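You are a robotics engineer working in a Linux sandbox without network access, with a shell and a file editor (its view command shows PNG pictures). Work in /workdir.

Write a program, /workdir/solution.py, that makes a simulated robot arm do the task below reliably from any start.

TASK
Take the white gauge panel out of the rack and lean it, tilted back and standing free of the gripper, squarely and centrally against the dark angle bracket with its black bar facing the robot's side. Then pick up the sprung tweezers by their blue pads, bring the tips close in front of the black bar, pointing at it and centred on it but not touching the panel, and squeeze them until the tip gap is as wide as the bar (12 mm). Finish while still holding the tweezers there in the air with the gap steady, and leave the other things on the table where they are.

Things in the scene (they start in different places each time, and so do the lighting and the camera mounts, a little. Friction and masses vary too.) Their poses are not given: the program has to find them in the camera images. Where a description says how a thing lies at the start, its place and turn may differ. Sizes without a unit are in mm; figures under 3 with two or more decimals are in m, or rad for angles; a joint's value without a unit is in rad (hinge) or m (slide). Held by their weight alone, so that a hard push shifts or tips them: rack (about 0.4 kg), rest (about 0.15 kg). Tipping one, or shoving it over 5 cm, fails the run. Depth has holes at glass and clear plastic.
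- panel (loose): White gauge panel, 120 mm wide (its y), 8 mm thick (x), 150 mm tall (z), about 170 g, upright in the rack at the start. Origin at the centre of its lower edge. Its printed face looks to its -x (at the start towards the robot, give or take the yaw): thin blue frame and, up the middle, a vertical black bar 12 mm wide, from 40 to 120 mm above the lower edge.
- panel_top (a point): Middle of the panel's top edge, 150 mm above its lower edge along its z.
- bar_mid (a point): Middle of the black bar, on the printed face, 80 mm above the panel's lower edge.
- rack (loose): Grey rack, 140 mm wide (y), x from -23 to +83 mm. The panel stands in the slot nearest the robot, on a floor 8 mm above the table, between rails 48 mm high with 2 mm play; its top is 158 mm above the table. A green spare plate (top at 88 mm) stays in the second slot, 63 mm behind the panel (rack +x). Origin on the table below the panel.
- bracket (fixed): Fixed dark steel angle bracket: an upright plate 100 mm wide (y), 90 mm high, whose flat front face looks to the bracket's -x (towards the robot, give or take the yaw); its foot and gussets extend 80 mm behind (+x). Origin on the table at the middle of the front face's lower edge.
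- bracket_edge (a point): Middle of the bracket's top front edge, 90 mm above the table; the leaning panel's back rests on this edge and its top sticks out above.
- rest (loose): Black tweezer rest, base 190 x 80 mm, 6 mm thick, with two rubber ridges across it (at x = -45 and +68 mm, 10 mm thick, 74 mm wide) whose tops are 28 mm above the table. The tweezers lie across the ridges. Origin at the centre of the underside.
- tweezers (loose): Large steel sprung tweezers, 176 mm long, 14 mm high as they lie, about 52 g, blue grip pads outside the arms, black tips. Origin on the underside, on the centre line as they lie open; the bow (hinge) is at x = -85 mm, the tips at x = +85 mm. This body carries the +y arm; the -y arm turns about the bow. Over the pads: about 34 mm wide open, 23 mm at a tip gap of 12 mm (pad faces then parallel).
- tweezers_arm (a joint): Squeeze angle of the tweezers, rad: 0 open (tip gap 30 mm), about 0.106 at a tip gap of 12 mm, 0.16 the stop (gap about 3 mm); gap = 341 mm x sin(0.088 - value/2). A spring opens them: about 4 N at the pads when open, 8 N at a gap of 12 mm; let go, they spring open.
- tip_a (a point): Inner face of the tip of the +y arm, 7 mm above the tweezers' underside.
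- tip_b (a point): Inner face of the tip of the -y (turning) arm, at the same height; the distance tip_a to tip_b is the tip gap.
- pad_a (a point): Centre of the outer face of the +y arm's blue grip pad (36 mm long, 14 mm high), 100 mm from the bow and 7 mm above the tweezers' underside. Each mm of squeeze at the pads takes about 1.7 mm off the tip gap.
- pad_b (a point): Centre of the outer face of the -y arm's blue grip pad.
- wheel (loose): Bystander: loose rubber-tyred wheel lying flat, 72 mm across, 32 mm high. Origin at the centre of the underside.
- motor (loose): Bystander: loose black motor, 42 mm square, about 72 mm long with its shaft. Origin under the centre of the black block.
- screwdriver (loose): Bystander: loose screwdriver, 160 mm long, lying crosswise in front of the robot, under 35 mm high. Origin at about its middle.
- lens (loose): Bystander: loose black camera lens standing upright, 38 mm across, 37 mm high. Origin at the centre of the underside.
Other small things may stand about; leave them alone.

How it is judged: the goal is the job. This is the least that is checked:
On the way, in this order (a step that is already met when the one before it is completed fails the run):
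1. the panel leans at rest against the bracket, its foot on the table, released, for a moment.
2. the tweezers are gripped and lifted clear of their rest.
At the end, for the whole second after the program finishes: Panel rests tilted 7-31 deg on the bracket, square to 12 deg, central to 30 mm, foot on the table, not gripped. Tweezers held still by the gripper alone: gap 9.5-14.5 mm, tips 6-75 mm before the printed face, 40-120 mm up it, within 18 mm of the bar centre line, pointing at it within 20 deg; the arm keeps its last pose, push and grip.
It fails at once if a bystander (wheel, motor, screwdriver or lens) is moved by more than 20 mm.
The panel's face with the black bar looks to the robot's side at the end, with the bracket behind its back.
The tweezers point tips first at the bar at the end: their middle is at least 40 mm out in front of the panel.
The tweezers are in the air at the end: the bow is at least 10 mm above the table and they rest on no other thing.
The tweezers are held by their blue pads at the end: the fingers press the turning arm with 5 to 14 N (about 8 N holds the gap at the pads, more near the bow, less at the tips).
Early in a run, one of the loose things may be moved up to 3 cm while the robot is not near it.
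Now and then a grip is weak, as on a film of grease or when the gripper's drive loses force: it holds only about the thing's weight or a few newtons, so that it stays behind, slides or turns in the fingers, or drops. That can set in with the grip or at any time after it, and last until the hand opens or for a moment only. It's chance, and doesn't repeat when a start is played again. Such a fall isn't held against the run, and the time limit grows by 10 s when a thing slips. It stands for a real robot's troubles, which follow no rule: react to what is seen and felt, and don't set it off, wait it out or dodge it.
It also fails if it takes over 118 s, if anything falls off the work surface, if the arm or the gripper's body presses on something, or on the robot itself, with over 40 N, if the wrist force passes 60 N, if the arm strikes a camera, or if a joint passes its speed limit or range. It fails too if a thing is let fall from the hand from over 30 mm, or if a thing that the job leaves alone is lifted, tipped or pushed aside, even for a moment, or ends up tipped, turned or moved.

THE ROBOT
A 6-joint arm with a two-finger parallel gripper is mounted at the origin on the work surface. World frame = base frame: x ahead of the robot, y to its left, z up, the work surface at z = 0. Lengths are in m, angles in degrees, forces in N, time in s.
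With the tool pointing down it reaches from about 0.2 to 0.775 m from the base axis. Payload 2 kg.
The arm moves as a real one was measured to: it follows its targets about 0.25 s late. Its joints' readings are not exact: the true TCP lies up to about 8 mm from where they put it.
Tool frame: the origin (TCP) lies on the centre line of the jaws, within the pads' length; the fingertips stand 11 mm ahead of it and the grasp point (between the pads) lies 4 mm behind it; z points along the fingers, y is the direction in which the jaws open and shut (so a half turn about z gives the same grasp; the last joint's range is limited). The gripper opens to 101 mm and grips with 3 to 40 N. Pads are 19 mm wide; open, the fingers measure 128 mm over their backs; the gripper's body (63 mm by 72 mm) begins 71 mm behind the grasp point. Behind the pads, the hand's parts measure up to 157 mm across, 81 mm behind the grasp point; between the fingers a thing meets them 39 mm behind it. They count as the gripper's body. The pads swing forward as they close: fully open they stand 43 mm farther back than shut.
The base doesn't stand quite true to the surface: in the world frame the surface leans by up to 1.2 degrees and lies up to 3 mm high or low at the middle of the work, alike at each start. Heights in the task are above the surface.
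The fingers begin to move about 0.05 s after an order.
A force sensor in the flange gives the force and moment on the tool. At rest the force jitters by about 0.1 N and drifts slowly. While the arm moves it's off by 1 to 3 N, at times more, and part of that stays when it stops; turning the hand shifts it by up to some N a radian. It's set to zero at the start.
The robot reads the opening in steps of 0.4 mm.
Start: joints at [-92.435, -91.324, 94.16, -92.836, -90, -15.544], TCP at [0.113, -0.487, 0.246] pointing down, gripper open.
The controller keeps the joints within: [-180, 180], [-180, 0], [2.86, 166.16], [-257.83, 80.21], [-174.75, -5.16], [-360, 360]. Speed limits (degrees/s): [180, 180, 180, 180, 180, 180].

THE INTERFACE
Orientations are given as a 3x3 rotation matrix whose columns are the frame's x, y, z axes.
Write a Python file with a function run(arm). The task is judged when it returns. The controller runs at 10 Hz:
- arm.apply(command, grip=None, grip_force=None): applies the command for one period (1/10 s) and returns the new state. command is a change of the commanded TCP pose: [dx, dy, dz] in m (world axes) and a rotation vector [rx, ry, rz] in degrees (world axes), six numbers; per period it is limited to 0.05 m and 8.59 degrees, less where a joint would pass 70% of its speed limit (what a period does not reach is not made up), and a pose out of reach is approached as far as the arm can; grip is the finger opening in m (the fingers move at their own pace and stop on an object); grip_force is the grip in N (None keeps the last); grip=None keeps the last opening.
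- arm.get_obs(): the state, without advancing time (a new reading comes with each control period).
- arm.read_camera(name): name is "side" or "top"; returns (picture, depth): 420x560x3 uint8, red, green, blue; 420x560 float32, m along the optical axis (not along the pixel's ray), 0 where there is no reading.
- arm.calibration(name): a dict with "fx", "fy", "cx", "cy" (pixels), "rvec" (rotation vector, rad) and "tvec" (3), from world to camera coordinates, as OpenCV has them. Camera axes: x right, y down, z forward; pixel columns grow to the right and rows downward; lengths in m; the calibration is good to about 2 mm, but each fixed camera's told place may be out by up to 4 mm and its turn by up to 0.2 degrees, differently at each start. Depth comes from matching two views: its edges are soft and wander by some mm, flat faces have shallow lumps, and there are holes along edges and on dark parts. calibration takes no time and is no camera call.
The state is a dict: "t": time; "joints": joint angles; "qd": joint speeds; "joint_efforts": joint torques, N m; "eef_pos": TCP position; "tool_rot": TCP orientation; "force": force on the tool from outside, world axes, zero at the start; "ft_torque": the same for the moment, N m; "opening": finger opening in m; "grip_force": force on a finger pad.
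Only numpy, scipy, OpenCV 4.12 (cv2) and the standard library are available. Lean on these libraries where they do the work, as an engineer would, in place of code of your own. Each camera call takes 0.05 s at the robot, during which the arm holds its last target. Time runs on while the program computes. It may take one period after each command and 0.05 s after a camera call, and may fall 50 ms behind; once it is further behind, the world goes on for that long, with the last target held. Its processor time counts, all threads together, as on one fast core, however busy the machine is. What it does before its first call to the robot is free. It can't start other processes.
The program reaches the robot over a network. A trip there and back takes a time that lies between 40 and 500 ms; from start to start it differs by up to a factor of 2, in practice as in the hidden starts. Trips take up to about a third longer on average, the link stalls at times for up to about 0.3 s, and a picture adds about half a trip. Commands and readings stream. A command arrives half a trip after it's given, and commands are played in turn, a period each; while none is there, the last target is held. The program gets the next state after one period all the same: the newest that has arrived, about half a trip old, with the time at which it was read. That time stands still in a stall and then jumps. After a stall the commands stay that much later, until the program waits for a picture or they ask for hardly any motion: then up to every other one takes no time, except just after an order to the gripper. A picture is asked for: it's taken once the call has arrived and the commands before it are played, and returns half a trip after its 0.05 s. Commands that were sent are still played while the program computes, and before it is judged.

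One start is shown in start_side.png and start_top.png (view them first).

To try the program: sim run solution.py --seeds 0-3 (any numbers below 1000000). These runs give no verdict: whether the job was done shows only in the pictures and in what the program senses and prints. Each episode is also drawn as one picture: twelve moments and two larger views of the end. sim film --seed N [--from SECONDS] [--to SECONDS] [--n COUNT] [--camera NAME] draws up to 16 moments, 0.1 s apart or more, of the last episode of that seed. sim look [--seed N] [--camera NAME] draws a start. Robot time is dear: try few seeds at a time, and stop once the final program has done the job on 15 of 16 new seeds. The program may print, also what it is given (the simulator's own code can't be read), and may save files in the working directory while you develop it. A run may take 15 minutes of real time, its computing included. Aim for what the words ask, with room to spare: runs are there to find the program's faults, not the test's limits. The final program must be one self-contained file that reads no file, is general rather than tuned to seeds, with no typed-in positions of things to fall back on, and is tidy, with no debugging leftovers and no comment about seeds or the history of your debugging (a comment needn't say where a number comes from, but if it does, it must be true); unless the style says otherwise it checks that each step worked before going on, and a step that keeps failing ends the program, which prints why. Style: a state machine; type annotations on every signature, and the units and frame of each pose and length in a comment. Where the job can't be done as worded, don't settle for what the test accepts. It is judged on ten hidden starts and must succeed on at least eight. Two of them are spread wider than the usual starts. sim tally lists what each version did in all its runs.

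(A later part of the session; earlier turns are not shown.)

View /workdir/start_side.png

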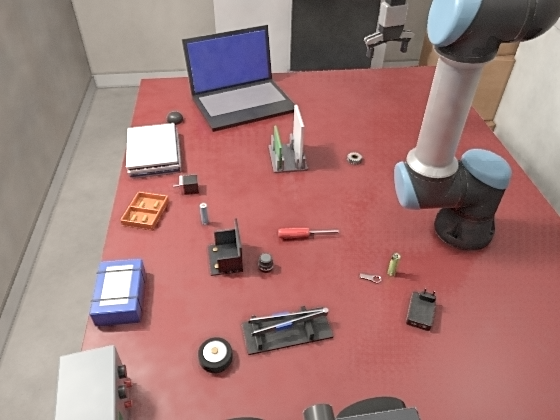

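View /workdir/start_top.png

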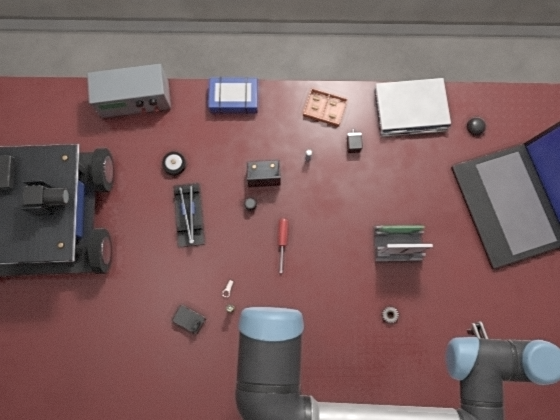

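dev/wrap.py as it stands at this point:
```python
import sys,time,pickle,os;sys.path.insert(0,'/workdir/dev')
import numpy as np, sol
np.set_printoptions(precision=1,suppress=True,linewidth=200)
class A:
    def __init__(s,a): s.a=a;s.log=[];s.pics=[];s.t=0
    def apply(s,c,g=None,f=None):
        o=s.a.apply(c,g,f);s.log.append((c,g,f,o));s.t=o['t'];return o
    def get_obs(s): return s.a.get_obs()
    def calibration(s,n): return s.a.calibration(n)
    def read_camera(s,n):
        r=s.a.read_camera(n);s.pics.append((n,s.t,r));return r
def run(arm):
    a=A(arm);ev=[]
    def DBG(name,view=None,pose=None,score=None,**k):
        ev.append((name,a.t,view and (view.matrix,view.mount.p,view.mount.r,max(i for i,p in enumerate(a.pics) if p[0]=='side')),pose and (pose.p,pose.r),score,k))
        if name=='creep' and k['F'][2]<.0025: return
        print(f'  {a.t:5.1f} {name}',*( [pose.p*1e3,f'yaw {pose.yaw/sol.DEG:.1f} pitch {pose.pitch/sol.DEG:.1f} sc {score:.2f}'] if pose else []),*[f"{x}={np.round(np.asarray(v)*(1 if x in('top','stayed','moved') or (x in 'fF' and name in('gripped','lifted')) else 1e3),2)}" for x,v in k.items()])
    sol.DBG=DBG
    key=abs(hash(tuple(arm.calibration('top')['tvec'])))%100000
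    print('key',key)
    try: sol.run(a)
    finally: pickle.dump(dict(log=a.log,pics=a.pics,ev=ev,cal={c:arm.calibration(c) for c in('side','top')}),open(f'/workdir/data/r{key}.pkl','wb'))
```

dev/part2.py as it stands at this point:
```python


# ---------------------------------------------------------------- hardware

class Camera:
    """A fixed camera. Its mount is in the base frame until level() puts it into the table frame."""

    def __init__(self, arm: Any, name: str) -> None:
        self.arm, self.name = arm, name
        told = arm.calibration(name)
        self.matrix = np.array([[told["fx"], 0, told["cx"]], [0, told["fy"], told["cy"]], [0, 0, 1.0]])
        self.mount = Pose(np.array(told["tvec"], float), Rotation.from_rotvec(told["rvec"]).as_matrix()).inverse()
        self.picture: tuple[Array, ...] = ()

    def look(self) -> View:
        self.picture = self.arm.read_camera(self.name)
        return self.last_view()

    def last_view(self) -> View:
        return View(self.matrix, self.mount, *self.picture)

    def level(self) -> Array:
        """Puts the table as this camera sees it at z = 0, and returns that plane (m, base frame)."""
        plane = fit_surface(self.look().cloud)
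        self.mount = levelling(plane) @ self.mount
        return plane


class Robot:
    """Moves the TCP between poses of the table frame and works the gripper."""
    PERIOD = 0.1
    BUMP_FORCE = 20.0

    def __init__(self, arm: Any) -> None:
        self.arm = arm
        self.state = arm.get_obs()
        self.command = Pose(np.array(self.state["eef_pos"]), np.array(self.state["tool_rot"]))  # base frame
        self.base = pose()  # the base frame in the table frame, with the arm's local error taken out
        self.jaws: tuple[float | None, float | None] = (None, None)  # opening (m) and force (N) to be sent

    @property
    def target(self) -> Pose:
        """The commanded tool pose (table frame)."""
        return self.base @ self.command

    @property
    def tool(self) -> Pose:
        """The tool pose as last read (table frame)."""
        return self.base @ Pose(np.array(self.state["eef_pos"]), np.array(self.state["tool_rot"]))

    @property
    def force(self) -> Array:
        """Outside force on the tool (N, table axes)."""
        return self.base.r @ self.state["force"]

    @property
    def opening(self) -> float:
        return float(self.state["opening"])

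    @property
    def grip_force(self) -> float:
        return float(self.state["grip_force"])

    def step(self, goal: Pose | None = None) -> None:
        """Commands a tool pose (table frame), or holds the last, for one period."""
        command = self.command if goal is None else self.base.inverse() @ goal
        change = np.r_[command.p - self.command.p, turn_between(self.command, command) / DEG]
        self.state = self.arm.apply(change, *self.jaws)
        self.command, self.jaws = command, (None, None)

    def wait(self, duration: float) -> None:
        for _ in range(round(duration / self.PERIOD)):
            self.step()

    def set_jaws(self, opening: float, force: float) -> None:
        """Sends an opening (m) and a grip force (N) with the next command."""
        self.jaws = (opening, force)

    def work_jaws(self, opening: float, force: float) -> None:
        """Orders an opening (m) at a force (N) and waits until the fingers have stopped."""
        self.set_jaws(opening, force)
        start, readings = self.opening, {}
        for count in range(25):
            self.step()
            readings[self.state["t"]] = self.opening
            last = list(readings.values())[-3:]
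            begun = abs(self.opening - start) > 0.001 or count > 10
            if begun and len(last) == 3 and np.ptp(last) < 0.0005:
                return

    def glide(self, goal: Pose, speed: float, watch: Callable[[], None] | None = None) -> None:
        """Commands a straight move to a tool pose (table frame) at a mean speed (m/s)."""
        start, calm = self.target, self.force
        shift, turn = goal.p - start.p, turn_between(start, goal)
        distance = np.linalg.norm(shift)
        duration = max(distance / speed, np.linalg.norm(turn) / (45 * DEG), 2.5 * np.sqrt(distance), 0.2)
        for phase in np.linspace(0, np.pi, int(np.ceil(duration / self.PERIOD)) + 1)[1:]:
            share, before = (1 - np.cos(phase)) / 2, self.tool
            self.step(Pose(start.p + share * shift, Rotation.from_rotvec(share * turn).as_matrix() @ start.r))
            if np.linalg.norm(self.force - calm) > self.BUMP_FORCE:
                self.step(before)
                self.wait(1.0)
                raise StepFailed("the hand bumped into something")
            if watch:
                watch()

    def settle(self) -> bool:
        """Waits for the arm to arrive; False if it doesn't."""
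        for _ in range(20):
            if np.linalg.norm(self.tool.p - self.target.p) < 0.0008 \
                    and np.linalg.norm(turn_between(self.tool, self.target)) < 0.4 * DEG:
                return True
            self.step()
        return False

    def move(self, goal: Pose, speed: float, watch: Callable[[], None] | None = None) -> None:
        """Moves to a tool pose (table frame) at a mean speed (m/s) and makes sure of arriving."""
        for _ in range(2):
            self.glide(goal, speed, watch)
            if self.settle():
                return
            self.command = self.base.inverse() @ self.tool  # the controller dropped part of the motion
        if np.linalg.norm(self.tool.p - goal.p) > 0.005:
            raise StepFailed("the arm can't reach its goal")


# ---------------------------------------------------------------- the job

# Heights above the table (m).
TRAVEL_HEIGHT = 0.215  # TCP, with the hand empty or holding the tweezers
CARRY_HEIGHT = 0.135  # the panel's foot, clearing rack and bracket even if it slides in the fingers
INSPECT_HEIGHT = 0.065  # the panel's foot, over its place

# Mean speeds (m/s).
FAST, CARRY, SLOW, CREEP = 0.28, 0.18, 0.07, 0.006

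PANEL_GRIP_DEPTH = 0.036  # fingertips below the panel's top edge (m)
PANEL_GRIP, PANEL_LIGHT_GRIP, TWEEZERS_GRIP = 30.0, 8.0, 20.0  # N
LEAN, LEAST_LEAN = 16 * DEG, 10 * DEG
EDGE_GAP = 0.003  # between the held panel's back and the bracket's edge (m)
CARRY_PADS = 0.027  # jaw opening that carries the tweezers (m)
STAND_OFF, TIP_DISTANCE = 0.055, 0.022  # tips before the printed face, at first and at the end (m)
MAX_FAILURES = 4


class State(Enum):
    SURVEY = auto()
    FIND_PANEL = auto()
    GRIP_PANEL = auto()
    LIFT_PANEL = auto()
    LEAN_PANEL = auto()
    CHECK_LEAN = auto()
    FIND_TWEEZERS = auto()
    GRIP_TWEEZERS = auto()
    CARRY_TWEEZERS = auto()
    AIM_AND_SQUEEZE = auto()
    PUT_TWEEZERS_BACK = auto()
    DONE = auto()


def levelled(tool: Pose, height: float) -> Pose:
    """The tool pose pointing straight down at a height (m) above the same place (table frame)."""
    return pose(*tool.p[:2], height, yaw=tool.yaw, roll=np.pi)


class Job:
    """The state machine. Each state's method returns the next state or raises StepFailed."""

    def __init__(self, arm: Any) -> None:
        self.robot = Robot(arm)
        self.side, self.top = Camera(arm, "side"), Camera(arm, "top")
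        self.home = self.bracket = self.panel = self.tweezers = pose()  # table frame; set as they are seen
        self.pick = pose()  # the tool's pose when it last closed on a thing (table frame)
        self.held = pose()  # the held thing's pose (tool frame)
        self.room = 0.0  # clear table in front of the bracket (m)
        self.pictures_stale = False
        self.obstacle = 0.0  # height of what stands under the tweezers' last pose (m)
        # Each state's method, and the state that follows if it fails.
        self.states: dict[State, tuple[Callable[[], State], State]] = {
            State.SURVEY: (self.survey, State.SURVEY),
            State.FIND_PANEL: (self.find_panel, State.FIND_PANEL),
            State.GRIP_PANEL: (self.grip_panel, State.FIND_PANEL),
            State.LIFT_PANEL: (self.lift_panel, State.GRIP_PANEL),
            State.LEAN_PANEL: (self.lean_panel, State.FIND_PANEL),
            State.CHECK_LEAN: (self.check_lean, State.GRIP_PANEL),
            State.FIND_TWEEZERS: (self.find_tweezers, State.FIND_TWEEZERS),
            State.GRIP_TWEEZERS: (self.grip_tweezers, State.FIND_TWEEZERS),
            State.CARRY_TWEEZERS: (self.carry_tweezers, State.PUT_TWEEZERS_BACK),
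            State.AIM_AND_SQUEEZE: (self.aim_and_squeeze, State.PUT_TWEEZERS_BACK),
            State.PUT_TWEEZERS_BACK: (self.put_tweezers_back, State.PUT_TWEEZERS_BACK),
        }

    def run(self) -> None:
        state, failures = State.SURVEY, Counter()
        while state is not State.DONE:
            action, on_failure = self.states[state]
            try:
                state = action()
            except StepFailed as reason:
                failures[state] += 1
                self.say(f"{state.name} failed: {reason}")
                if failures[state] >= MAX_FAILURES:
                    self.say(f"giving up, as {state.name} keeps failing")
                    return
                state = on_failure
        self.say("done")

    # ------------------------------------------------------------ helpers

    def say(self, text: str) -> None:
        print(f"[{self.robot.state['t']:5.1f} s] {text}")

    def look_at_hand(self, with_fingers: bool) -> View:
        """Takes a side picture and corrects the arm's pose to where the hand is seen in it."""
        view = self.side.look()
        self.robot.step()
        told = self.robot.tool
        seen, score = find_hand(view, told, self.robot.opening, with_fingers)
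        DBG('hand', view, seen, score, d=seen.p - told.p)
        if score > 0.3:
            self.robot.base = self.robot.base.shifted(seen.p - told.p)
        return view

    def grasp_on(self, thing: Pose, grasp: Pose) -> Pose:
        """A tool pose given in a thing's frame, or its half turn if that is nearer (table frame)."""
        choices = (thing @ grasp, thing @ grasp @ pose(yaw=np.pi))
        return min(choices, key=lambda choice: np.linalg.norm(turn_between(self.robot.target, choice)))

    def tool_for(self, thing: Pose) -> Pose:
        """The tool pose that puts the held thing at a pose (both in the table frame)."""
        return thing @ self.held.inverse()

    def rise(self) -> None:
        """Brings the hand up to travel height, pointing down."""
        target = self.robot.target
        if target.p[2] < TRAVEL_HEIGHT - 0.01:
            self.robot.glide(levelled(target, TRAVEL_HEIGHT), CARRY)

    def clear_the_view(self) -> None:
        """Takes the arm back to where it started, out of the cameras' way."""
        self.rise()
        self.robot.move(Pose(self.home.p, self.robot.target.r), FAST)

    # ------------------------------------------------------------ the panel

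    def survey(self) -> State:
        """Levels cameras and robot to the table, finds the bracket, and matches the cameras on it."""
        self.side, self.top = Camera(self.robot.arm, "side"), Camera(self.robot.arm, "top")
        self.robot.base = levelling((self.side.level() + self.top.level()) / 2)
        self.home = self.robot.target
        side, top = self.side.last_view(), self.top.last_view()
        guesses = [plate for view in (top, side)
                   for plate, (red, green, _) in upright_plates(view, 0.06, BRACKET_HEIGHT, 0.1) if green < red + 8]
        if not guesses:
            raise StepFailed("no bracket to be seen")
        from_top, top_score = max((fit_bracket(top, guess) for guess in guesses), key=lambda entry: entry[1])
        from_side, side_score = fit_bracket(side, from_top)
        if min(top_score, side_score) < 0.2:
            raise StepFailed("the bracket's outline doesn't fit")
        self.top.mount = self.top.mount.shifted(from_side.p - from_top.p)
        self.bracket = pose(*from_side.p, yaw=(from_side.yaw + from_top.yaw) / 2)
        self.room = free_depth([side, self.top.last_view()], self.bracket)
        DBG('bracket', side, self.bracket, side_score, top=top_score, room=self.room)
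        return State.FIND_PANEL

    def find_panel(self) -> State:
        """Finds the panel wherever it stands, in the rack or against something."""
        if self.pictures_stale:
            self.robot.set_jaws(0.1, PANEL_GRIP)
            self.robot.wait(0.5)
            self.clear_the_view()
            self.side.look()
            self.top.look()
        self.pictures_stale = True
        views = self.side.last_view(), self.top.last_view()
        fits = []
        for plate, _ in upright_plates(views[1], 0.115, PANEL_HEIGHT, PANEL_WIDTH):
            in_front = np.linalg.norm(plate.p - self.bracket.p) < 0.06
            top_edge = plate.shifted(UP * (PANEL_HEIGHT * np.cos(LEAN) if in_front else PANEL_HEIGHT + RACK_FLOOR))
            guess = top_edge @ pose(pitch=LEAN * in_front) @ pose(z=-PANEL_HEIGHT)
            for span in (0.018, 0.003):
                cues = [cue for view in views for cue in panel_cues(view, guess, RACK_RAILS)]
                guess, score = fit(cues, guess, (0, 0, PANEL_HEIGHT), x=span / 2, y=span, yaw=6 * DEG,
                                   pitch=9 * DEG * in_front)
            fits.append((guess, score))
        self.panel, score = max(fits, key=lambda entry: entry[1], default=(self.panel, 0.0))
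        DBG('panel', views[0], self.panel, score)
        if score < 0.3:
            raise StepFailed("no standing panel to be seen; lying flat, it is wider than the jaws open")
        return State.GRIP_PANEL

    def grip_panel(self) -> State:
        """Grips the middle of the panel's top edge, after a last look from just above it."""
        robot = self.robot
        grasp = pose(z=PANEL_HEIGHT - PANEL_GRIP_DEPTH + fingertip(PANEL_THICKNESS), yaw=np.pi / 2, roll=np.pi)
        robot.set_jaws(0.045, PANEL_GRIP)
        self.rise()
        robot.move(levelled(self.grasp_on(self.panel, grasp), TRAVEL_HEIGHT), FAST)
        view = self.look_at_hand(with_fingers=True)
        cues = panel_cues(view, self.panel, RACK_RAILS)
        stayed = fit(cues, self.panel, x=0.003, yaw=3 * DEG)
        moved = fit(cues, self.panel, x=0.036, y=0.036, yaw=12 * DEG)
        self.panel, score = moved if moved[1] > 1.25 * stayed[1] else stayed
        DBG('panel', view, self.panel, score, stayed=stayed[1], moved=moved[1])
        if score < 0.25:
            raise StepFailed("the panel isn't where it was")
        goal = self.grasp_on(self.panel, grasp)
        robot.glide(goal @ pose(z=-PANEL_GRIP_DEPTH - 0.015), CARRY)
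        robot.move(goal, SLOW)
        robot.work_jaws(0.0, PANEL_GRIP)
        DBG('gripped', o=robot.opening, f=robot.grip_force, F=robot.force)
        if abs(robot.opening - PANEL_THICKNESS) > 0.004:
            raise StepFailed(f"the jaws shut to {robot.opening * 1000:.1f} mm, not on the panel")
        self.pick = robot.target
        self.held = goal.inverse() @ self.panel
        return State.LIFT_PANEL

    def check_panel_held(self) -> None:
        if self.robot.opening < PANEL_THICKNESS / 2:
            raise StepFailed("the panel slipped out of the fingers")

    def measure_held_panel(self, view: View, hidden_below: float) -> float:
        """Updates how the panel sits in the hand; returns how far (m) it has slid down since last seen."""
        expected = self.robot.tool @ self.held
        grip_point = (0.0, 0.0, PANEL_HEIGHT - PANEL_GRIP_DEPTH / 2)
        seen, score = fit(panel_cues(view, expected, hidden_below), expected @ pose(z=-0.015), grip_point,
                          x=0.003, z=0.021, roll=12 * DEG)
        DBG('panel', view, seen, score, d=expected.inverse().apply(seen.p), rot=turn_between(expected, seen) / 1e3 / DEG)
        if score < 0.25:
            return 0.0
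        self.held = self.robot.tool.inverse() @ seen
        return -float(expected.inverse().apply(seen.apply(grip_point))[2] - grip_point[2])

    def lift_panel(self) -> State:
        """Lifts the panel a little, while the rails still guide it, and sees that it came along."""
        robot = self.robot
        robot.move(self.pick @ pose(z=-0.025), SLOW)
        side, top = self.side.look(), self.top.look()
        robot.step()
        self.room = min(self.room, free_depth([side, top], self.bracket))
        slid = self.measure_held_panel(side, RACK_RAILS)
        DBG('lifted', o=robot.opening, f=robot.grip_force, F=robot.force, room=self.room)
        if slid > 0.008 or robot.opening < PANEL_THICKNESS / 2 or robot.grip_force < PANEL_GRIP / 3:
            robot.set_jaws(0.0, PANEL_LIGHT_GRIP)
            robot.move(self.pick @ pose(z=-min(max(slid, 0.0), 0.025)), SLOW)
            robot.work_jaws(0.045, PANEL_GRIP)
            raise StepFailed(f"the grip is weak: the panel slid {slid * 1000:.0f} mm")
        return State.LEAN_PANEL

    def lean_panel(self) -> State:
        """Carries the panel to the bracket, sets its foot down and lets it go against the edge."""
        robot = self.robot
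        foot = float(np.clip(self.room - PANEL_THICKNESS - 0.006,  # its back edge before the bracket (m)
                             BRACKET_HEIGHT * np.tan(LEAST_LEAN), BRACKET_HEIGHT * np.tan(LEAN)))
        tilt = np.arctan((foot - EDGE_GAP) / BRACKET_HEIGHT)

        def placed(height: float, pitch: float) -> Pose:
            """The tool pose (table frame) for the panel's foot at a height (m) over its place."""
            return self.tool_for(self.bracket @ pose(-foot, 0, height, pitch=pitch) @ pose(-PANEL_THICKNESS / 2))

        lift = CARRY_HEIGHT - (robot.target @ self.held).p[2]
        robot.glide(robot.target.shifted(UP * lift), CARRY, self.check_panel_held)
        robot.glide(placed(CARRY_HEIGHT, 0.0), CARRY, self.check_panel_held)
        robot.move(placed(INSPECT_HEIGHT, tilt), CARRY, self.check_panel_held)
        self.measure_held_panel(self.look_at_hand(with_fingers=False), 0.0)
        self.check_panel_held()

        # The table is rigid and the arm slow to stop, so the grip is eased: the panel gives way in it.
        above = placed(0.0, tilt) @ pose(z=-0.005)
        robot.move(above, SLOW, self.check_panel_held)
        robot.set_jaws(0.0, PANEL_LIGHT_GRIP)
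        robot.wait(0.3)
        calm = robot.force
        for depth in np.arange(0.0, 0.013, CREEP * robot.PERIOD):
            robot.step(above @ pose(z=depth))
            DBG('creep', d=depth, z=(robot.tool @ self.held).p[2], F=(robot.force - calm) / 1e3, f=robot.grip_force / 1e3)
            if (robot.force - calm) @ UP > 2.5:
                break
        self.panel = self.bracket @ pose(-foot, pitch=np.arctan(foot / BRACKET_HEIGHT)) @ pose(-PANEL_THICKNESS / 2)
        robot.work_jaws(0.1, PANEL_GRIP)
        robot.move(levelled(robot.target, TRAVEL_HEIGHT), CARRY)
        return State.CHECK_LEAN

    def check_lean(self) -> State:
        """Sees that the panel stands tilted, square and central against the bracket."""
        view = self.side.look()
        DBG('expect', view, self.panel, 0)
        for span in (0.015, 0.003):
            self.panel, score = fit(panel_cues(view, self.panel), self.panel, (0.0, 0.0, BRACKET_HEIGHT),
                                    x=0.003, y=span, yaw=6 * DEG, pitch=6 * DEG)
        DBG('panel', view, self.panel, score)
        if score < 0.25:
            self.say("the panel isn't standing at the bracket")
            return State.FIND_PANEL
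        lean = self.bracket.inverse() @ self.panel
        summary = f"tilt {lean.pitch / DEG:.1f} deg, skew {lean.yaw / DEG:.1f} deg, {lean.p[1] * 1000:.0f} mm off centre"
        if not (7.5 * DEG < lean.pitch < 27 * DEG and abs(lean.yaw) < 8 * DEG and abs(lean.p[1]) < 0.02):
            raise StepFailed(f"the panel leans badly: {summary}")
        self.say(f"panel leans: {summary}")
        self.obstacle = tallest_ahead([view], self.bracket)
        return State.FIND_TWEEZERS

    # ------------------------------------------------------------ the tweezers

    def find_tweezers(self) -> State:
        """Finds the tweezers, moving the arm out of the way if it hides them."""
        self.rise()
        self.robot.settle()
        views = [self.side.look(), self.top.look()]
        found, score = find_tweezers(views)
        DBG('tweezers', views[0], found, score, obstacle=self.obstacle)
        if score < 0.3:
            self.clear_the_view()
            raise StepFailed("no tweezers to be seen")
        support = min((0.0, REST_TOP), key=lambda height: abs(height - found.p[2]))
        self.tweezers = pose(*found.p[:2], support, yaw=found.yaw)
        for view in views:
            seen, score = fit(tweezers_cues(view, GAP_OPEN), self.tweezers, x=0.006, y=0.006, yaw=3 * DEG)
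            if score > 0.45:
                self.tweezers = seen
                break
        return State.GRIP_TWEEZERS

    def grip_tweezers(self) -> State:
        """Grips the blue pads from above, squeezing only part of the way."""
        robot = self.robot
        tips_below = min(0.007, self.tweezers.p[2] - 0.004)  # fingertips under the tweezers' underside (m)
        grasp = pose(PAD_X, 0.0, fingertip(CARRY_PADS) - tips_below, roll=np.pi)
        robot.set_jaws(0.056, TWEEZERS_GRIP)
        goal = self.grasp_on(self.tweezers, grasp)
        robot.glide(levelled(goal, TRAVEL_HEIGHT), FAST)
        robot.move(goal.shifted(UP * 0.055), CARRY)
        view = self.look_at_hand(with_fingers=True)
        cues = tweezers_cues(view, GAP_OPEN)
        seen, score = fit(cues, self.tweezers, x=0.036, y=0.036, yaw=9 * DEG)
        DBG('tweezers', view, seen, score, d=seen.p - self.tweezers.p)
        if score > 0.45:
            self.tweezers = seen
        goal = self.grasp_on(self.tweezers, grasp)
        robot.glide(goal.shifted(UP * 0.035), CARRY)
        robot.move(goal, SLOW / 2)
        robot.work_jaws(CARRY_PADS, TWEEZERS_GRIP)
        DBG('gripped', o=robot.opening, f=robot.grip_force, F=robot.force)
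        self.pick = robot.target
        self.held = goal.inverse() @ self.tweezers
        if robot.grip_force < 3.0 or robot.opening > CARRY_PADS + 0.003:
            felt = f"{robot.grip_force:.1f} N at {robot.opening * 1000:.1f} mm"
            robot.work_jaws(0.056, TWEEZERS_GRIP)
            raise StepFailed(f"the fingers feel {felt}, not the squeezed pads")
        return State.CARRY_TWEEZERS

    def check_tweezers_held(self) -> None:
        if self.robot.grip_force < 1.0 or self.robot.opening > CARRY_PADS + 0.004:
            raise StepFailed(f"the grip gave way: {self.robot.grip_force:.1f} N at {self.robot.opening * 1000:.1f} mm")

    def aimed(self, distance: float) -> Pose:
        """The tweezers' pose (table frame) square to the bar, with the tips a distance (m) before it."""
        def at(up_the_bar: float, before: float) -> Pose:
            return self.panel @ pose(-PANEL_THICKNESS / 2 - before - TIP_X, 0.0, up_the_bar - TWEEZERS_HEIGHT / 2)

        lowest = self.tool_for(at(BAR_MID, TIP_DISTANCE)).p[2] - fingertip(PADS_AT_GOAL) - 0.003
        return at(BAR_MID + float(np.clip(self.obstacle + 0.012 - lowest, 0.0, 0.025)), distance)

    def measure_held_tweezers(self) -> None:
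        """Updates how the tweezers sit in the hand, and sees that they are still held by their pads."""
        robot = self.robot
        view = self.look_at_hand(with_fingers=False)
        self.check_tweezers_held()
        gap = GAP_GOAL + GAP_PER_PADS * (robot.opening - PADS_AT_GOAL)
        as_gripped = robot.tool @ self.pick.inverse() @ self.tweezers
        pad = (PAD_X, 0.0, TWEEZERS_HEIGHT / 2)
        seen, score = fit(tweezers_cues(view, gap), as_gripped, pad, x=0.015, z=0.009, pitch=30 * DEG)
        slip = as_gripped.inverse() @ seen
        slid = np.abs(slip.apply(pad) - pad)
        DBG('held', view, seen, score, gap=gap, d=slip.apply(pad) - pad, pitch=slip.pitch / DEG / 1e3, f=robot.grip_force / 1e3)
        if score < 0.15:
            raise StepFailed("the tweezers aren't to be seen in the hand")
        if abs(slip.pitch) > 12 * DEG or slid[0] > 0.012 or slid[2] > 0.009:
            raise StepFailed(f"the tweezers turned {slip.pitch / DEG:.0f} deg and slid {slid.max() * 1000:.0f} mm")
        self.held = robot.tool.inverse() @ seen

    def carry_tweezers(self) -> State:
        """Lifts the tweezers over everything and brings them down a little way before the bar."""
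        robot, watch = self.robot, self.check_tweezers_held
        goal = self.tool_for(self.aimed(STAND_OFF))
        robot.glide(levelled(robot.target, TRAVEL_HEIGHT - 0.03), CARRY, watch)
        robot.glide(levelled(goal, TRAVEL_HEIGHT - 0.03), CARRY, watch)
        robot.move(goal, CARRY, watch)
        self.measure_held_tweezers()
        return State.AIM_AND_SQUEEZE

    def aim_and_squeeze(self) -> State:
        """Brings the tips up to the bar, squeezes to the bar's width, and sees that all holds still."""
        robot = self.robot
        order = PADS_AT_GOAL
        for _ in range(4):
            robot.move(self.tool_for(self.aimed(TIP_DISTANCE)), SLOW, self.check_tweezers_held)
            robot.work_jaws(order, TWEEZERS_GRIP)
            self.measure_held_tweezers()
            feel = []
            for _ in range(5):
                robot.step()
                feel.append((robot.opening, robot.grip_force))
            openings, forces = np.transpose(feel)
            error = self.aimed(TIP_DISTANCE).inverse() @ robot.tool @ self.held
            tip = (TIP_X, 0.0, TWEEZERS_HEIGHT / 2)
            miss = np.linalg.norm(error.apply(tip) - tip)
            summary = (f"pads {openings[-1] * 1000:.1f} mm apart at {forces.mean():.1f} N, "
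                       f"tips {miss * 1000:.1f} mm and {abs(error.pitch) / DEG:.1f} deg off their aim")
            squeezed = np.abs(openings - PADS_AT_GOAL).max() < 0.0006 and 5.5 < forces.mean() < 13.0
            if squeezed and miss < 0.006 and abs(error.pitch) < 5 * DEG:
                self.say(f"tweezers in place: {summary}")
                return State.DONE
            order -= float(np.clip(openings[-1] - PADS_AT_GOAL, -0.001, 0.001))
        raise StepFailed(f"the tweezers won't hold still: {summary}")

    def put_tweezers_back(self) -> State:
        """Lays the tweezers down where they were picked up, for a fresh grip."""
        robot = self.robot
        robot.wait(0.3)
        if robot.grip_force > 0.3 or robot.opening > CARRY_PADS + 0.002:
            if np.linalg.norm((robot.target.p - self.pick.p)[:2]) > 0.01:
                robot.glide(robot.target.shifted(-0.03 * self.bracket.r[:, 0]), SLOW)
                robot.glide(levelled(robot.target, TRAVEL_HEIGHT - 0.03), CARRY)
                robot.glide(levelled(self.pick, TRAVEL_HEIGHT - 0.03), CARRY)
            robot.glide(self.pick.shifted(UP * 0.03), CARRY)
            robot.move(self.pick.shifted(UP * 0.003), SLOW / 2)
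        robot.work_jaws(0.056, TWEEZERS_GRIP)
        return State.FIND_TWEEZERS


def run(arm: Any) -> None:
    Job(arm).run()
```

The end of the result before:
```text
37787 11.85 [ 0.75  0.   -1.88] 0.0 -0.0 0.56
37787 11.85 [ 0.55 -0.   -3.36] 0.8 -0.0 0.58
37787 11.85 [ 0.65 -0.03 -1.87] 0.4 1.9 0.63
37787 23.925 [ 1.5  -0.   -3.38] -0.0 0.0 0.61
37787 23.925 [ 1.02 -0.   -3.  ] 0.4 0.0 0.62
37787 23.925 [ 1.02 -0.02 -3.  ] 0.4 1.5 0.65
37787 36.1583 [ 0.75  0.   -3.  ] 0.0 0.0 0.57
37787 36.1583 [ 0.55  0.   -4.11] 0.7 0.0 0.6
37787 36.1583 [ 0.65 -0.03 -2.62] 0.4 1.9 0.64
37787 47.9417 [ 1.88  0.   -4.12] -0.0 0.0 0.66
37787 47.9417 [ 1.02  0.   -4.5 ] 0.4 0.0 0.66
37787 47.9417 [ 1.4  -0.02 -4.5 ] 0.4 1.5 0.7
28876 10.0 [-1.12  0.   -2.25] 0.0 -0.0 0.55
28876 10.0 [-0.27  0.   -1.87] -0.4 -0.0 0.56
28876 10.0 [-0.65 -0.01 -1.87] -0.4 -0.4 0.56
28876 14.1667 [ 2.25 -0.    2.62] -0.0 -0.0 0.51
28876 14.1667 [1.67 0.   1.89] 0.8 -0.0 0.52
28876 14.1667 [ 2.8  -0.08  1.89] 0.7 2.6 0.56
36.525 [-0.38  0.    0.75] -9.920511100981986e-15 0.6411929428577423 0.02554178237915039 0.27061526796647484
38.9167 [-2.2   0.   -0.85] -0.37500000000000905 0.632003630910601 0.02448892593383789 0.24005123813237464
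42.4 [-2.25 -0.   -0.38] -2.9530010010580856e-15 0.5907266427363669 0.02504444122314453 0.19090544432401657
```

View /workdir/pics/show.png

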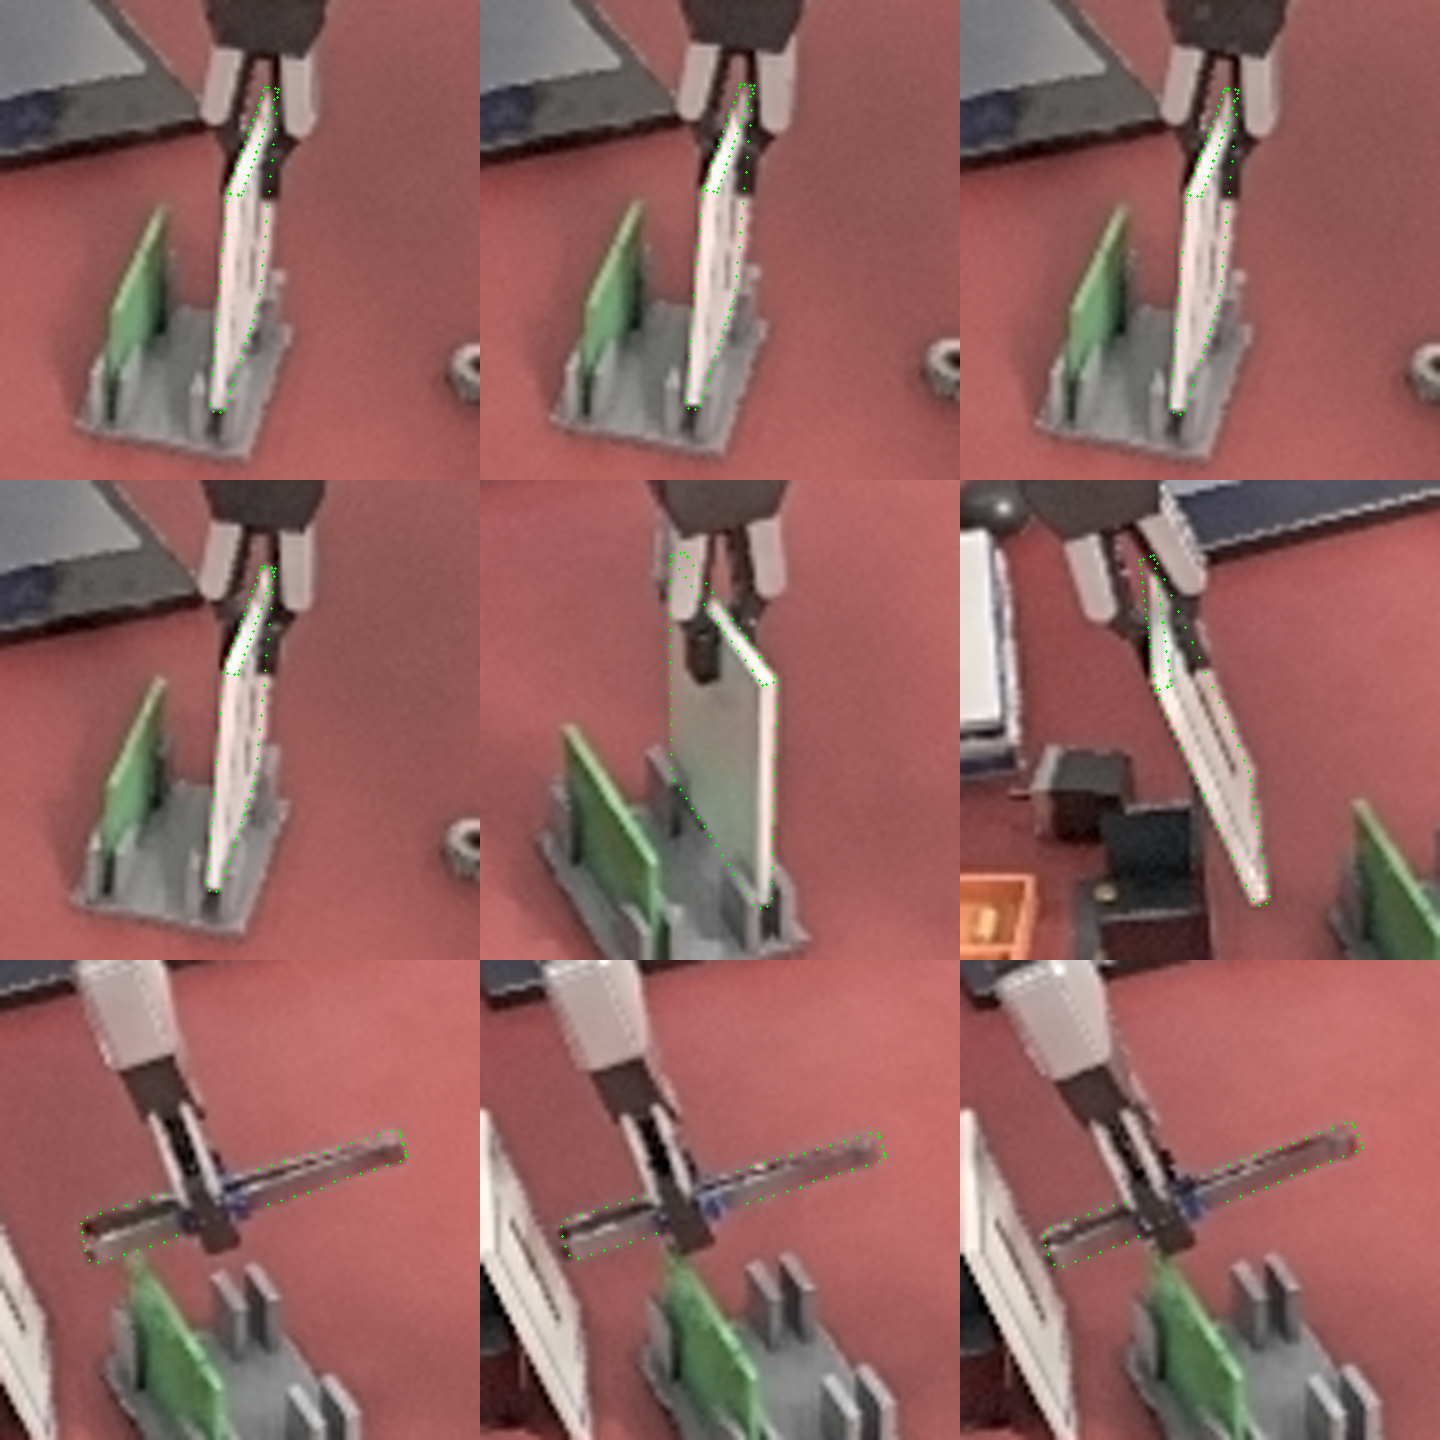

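```bash
cd /workdir; python3 - <<'E'
s=open('dev/part2.py').read()
s=s.replace("panel_cues(view, guess, RACK_RAILS)","panel_cues(view, guess)").replace("panel_cues(view, self.panel, RACK_RAILS)","panel_cues(view, self.panel)")
a=s.index('    def measure_held_panel');b=s.index('    def lift_panel')
s=s[:a]+'''    def measure_held_panel(self, view: View) -> Pose:
        """The held panel's pose as seen (table frame); as it was gripped if it can't be made out."""
        expected = self.robot.tool @ self.held
        seen, score = fit(panel_cues(view, expected), expected @ pose(z=-0.012), (0.0, 0.0, PANEL_HEIGHT),
                          x=0.006, z=0.021, pitch=3 * DEG)
        DBG('panel', view, seen, score, d=expected.inverse().apply(seen.p), pitch=(expected.inverse() @ seen).pitch / 1e3 / DEG)
        return seen if score > 0.3 else expected

'''+s[b:]
s=s.replace("slid = self.measure_held_panel(side, RACK_RAILS)","slid = float((robot.tool @ self.held).p[2] - self.measure_held_panel(side).p[2])").replace("slid > 0.008","slid > 0.010")
s=s.replace("        self.measure_held_panel(self.look_at_hand(with_fingers=False), 0.0)\n","        seen = self.measure_held_panel(self.look_at_hand(with_fingers=False))\n        self.held = robot.tool.inverse() @ seen\n")
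s=s.replace("np.arange(0.0, 0.013,","np.arange(0.0, 0.017,")
s=s.replace("fit(tweezers_cues(view, gap), as_gripped, pad,","fit(held_tweezers_cues(view, as_gripped, gap), as_gripped, pad,").replace("score < 0.15","score < 0.3")
s=s.replace("goal.shifted(UP * 0.055)","goal.shifted(UP * 0.11)")
open('dev/part2.py','w').write(s)
E
cat dev/part1.py dev/part2.py > dev/sol.py; sim run dev/wrap.py --seeds 0,22,12,10 || true
```

```text
seed 0: ran (50.59 s, 0.16 s of it while the program computed)
  peaks (forces smoothed over 0.04 s; joint_speed as a share of its limit): {'wrist_N': 18.59, 'joint_speed': 0.4}
  printed:
    key 37787
        0.0 bracket [538.9  37.2   0. ] yaw -11.4 pitch 0.0 sc 0.47 top=0.4 room=59.0
        0.0 panel [ 377.3 -330.8    8. ] yaw -20.0 pitch -0.0 sc 0.61
        5.0 hand [ 376.2 -328.7  208.5] yaw -110.0 pitch -0.0 sc 0.72 d=[-1.1  2.2 -6.5]
        5.0 panel [ 377.6 -331.     8. ] yaw -19.6 pitch -0.0 sc 0.66 stayed=0.66 moved=0.66
        8.3 gripped o=7.3 f=27.84 F=[ 2.8 -1.1  1.9]
       11.6 panel [ 377.8 -330.9   29.5] yaw -19.6 pitch 0.8 sc 0.59 d=[ 0.3  0.  -3.4] pitch=0.75
       11.6 lifted o=7.3 f=27.29 F=[ 2.3 -1.9 -1.9] room=59.0
       17.5 hand [537.4  37.9 187.6] yaw -101.4 pitch -0.0 sc 0.70 d=[-2.3  0.9  1.3]
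       17.5 panel [504.3  44.6  72.2] yaw -11.4 pitch 14.6 sc 0.61 d=[-4.4  0.   4.1] pitch=0.37
       20.8 creep d=5.4 z=5.71 F=[ 0.9 -2.   5.5] f=9.64
       24.5 expect [509.8  43.    1.1] yaw -11.4 pitch 16.0 sc 0.00
       24.5 panel [509.8  38.9   0.9] yaw -11.4 pitch 15.2 sc 0.73
    [ 24.5 s] panel leans: tilt 15.2 deg, skew -0.0 deg, -4 mm off centre
       24.5 tweezers [496.6 274.4  29.1] yaw -21.1 pitch -0.0 sc 0.69 obstacle=50.0
       31.8 hand [511.  267.5 139.2] yaw -20.8 pitch 0.0 sc 0.60 d=[-1.2 -0.2 -0.1]
       31.8 tweezers [498.1 273.   28. ] yaw -20.7 pitch -0.0 sc 0.75 d=[0. 0. 0.]
       35.8 gripped o=27.65 f=9.01 F=[-6.1 -2.3 10.4]
       41.0 hand [406.7  57.3 105.7] yaw -11.4 pitch 15.3 sc 0.66 d=[-0.2 -2.2 -0.8]
       41.0 held [393.9  59.9 107.8] yaw -11.4 pitch 14.9 sc 0.60 gap=19.25 d=[1.9 0.  0. ] pitch=-0.38 f=6.05
       44.3 hand [436.8  57.5 102. ] yaw -11.4 pitch 15.6 sc 0.65 d=[0.5 3.8 3.7]
       44.3 held [422.4  60.3 105. ] yaw -11.4 pitch 14.9 sc 0.55 gap=12.72 d=[-0.   0.   0.4] pitch=-0.75 f=7.67
       48.2 hand [438.   53.5  97.1] yaw -11.4 pitch 16.0 sc 0.65 d=[ 0.1  0.2 -0.3]
       48.2 held [424.7  56.2  99.1] yaw -11.4 pitch 16.8 sc 0.55 gap=12.07 d=[ 1.5  0.  -0.8] pitch=0.75 f=7.92
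    [ 48.7 s] tweezers in place: pads 23.0 mm apart at 7.9 N, tips 3.7 mm and 1.5 deg off their aim
    [ 48.7 s] done
seed 22: stopped at 118.01 s: out of time (118.01 s, 0.19 s of it while the program computed)
  peaks (forces smoothed over 0.04 s; joint_speed as a share of its limit): {'wrist_N': 39.4, 'joint_speed': 0.48}
  printed:
    key 17326
        0.0 bracket [606.4   5.9   0. ] yaw -10.3 pitch 0.0 sc 0.40 top=0.34 room=30.0
        0.0 panel [ 453.6 -211.2    8. ] yaw 4.3 pitch -0.0 sc 0.47
        4.7 hand [ 452.3 -208.6  210.5] yaw -85.7 pitch -0.0 sc 0.55 d=[-1.3  2.6 -4.5]
        4.7 panel [ 454.  -211.1    8. ] yaw 4.7 pitch -0.0 sc 0.45 stayed=0.45 moved=0.54
        7.9 gripped o=7.3 f=27.49 F=[-0.5  0.5  2.7]
       10.6 panel [ 452.1 -211.2   36.2] yaw 4.7 pitch 1.1 sc 0.48 d=[-1.8  0.   3.4] pitch=1.12
       10.6 lifted o=7.3 f=26.8 F=[ 0.5  0.4 -1.8] room=30.0
       15.2 hand [602.9   8.4 189.5] yaw -100.3 pitch 0.0 sc 0.49 d=[-1.2  2.1  1.1]
       15.2 panel [580.8  12.4  69.8] yaw -10.3 pitch 8.6 sc 0.55 d=[-5.1  0.   2.6] pitch=0.38
       18.3 creep d=4.8 z=4.85 F=[ 0.2 -0.8  5.7] f=10.63
       21.6 expect [586.7   9.4   0.7] yaw -10.3 pitch 10.1 sc 0.00
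       21.6 panel [589.1   3.3   0.1] yaw -8.4 pitch 9.3 sc 0.66
    [ 21.6 s] panel leans: tilt 9.3 deg, skew 1.9 deg, -6 mm off centre
       21.6 tweezers [456.7 253.2  32.5] yaw 24.0 pitch -0.0 sc 0.69 obstacle=50.0
       27.3 hand [468.3 256.3 140.8] yaw -156.0 pitch 0.0 sc 0.52 d=[-2.8 -0.4  1.5]
       27.3 tweezers [457.4 250.6  28. ] yaw 24.0 pitch -0.0 sc 0.72 d=[0. 0. 0.]
       30.9 gripped o=27.65 f=9.6 F=[-1.5  1.2 12.6]
       35.8 hand [484.9  12.1  64.7] yaw 171.6 pitch -9.3 sc 0.40 d=[ 10.   -7.6 -29.6]
       35.8 held [461.8  15.4  82.4] yaw -8.4 pitch 13.5 sc 0.43 gap=19.25 d=[-10.5  -0.   13.9] pitch=4.12 f=6.03
    [ 35.8 s] CARRY_TWEEZERS failed: the tweezers turned 4 deg and slid 14 mm
       44.5 tweezers [447.8 260.4  33.2] yaw 23.6 pitch -0.0 sc 0.49 obstacle=50.0
       48.7 hand [451.7 272.9 170.7] yaw -156.0 pitch 0.0 sc 0.50 d=[-9.6  9.8 31.4]
       48.7 tweezers [447.6 257.   28. ] yaw 24.0 pitch -0.0 sc 0.72 d=[0. 0. 0.]
       52.4 gripped o=27.65 f=10.19 F=[-2.   0.6 12.5]
       57.2 hand [484.4  10.1  62.9] yaw 171.6 pitch -9.3 sc 0.39 d=[  9.4  -9.6 -31.4]
       57.2 held [463.7  13.1  80.4] yaw -8.4 pitch 14.2 sc 0.41 gap=19.25 d=[-7.9  0.  13.9] pitch=4.87 f=6.15
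    [ 57.2 s] CARRY_TWEEZERS failed: the tweezers turned 5 deg and slid 14 mm
       66.0 tweezers [440.2 268.5  33.2] yaw 22.2 pitch -0.0 sc 0.48 obstacle=50.0
       70.1 hand [444.  281.4 171.8] yaw -157.7 pitch 0.0 sc 0.48 d=[-9.3 10.4 32.5]
       70.1 tweezers [442.5 266.6  28. ] yaw 22.2 pitch -0.0 sc 0.71 d=[3.1 1.3 0. ]
       73.8 gripped o=27.65 f=9.89 F=[-1.5  0.2 12.7]
       78.8 hand [484.9  12.4  65.5] yaw 171.6 pitch -9.3 sc 0.39 d=[  9.9  -7.3 -28.8]
       78.8 held [462.4  15.7  83.5] yaw -8.3 pitch 15.0 sc 0.38 gap=19.25 d=[-9.8  0.  13.9] pitch=5.62 f=6.05
    [ 78.8 s] CARRY_TWEEZERS failed: the tweezers turned 6 deg and slid 14 mm
       87.7 tweezers [416.4 303.9  10.1] yaw 32.0 pitch -0.0 sc 0.49 obstacle=50.0
       92.1 hand [417.4 311.1 149. ] yaw -148.0 pitch 0.0 sc 0.45 d=[-10.3   4.9  26.7]
       92.1 tweezers [414.9 297.7   0. ] yaw 32.4 pitch -0.0 sc 0.71 d=[-0.1 -0.5  0. ]
       95.6 gripped o=34.94 f=17.48 F=[  0.4 -18.8  28.2]
    [ 96.5 s] GRIP_TWEEZERS failed: the fingers feel 17.5 N at 34.9 mm, not the squeezed pads
       98.8 tweezers [418.5 300.2  10.1] yaw 27.2 pitch -0.0 sc 0.44 obstacle=50.0
      102.7 hand [428.7 300.6 121.9] yaw -151.6 pitch 0.0 sc 0.40 d=[-0.9 -0.2 -0.4]
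      102.7 tweezers [416.4 293.7   0. ] yaw 28.4 pitch -0.0 sc 0.70 d=[0. 0. 0.]
      106.0 gripped o=34.94 f=15.55 F=[ -3.5 -14.9  27.2]
    [107.0 s] GRIP_TWEEZERS failed: the fingers feel 15.6 N at 34.9 mm, not the squeezed pads
      109.1 tweezers [418.9 298.5  10.5] yaw 25.9 pitch -0.0 sc 0.46 obstacle=50.0
      113.1 hand [430.4 296.8 119.6] yaw -153.7 pitch -0.0 sc 0.38 d=[-0.1 -2.  -2.6]
      113.1 tweezers [417.  292.2   0. ] yaw 26.2 pitch -0.0 sc 0.70 d=[0. 0. 0.]
      116.5 gripped o=27.65 f=8.6 F=[0.6 1.6 8.1]
seed 12: ran (41.7 s, 0.19 s of it while the program computed)
  peaks (forces smoothed over 0.04 s; joint_speed as a share of its limit): {'wrist_N': 19.89, 'joint_speed': 0.4}
  printed:
    key 41496
        0.0 bracket [703.9  40.9   0. ] yaw 1.0 pitch -0.0 sc 0.47 top=0.43 room=47.0
        0.0 panel [ 444.5 -140.3    8. ] yaw -10.1 pitch -0.0 sc 0.39
        4.8 hand [ 446.4 -132.5  211.9] yaw -100.1 pitch -0.0 sc 0.50 d=[ 1.9  7.8 -3.1]
        4.8 panel [ 444.9 -140.4    8. ] yaw -9.7 pitch -0.0 sc 0.40 stayed=0.4 moved=0.4
        7.8 gripped o=7.3 f=26.77 F=[0.1 0.3 2.7]
       10.6 panel [ 448.1 -140.9   34.4] yaw -9.7 pitch -1.1 sc 0.48 d=[3.3 0.  1.5] pitch=-1.12
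       10.6 lifted o=7.3 f=25.67 F=[ 0.3  0.  -2. ] room=47.0
       15.5 hand [703.7  41.5 186. ] yaw -89.0 pitch 0.0 sc 0.51 d=[-1.   0.5 -0.3]
       15.5 panel [675.6  41.   71.2] yaw 1.0 pitch 12.0 sc 0.27 d=[1.  0.  6.1] pitch=-2.25
       19.1 creep d=9.6 z=0.52 F=[ 1.6 -1.1  5.8] f=10.04
       22.4 expect [674.2  40.4   1.1] yaw 1.0 pitch 16.0 sc 0.00
       22.4 panel [676.7  32.2   0.4] yaw 2.2 pitch 14.9 sc 0.37
    [ 22.4 s] panel leans: tilt 14.9 deg, skew 1.2 deg, -8 mm off centre
       22.4 tweezers [556.6 131.2  28.8] yaw -0.4 pitch -0.0 sc 0.65 obstacle=50.0
       28.6 hand [566.7 129.4 137.1] yaw -0.7 pitch 0.0 sc 0.47 d=[-3.8 -1.2 -2.2]
       28.6 tweezers [555.5 130.9  28. ] yaw -0.8 pitch -0.0 sc 0.62 d=[0. 0. 0.]
       32.2 gripped o=27.65 f=9.59 F=[-1.6 -0.7 12.6]
       36.5 hand [573.6  28.7 110. ] yaw 2.2 pitch 14.9 sc 0.32 d=[2.5 0.9 4.7]
       36.5 held [560.3  28.2 111.9] yaw 2.2 pitch 16.4 sc 0.35 gap=19.25 d=[ 1.9  0.  -0.8] pitch=1.5 f=6.03
       39.5 hand [602.4  27.2  94.5] yaw 2.2 pitch 13.4 sc 0.29 d=[ 0.9 -1.7 -3.5]
       39.5 held [586.6  28.3  97.5] yaw 2.2 pitch 14.9 sc 0.36 gap=12.72 d=[ 0.8  0.  -3. ] pitch=1.5 f=7.75
    [ 40.0 s] tweezers in place: pads 23.4 mm apart at 7.7 N, tips 2.6 mm and 0.0 deg off their aim
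    [ 40.0 s] done
seed 10: ran (41.3 s, 0.23 s of it while the program computed)
  peaks (forces smoothed over 0.04 s; joint_speed as a share of its limit): {'wrist_N': 18.5, 'joint_speed': 0.49}
  printed:
    key 98277
        0.0 bracket [593.9 173.6   0. ] yaw -2.9 pitch 0.0 sc 0.37 top=0.39 room=59.0
        0.0 panel [ 414.9 -328.     8. ] yaw -14.1 pitch -0.0 sc 0.50
        4.3 hand [ 415.3 -320.2  206.8] yaw -104.1 pitch 0.0 sc 0.64 d=[ 0.4  7.8 -8.2]
        4.3 panel [ 414.2 -327.8    8. ] yaw -14.1 pitch -0.0 sc 0.55 stayed=0.55 moved=0.56
        7.5 gripped o=7.3 f=28.35 F=[0.  1.1 2.9]
        9.9 panel [ 413.8 -327.6   33.2] yaw -14.1 pitch 0.0 sc 0.56 d=[-0.4  0.   0.4] pitch=-0.0
        9.9 lifted o=7.3 f=27.66 F=[-0.7  0.2 -1.7] room=59.0
       16.1 hand [591.3 172.2 188. ] yaw -92.9 pitch -0.0 sc 0.65 d=[-3.5 -1.3  1.7]
       16.1 panel [557.5 173.9  67.2] yaw -2.9 pitch 15.0 sc 0.48 d=[-3.1 -0.  -1.1] pitch=0.75
       19.7 creep d=9.0 z=0.64 F=[ 0.4 -0.5  2.7] f=10.34
       22.9 expect [564.3 175.1   1.1] yaw -2.9 pitch 16.0 sc 0.00
       22.9 panel [563.4 173.3   1.4] yaw -2.5 pitch 14.9 sc 0.67
    [ 22.9 s] panel leans: tilt 14.9 deg, skew 0.4 deg, -2 mm off centre
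       22.9 tweezers [421.7 392.7  29.5] yaw 19.6 pitch -0.0 sc 0.67 obstacle=50.0
       28.4 hand [434.3 395.1 139.7] yaw -160.0 pitch -0.0 sc 0.42 d=[-1.  -1.8  0.5]
       28.4 tweezers [422.6 392.2  28. ] yaw 19.6 pitch -0.0 sc 0.74 d=[1.4 0.5 0. ]
       31.8 gripped o=27.65 f=9.72 F=[-0.8  0.3 11.5]
       36.4 hand [455.9 180.4 106.6] yaw 177.5 pitch -14.9 sc 0.57 d=[-1.9  2.7  0.4]
       36.4 held [442.6 181.  111.2] yaw -2.5 pitch 16.4 sc 0.57 gap=19.25 d=[ 1.1 -0.   1.9] pitch=1.5 f=6.05
       39.1 hand [490.1 175.   94.9] yaw 177.5 pitch -13.4 sc 0.58 d=[ 1.8 -1.4 -1.2]
       39.1 held [474.8 175.7  97.6] yaw -2.5 pitch 14.5 sc 0.51 gap=12.72 d=[-0.4 -0.   0. ] pitch=1.13 f=7.77
    [ 39.6 s] tweezers in place: pads 23.4 mm apart at 7.8 N, tips 2.6 mm and 0.4 deg off their aim
    [ 39.6 s] done
seed 0 drawn, picture: /workdir/pics/film_29_0.png
seed 10 drawn, picture: /workdir/pics/film_29_10.png
seed 12 drawn, picture: /workdir/pics/film_29_12.png
seed 22 drawn, picture: /workdir/pics/film_29_22.png
4 run
```

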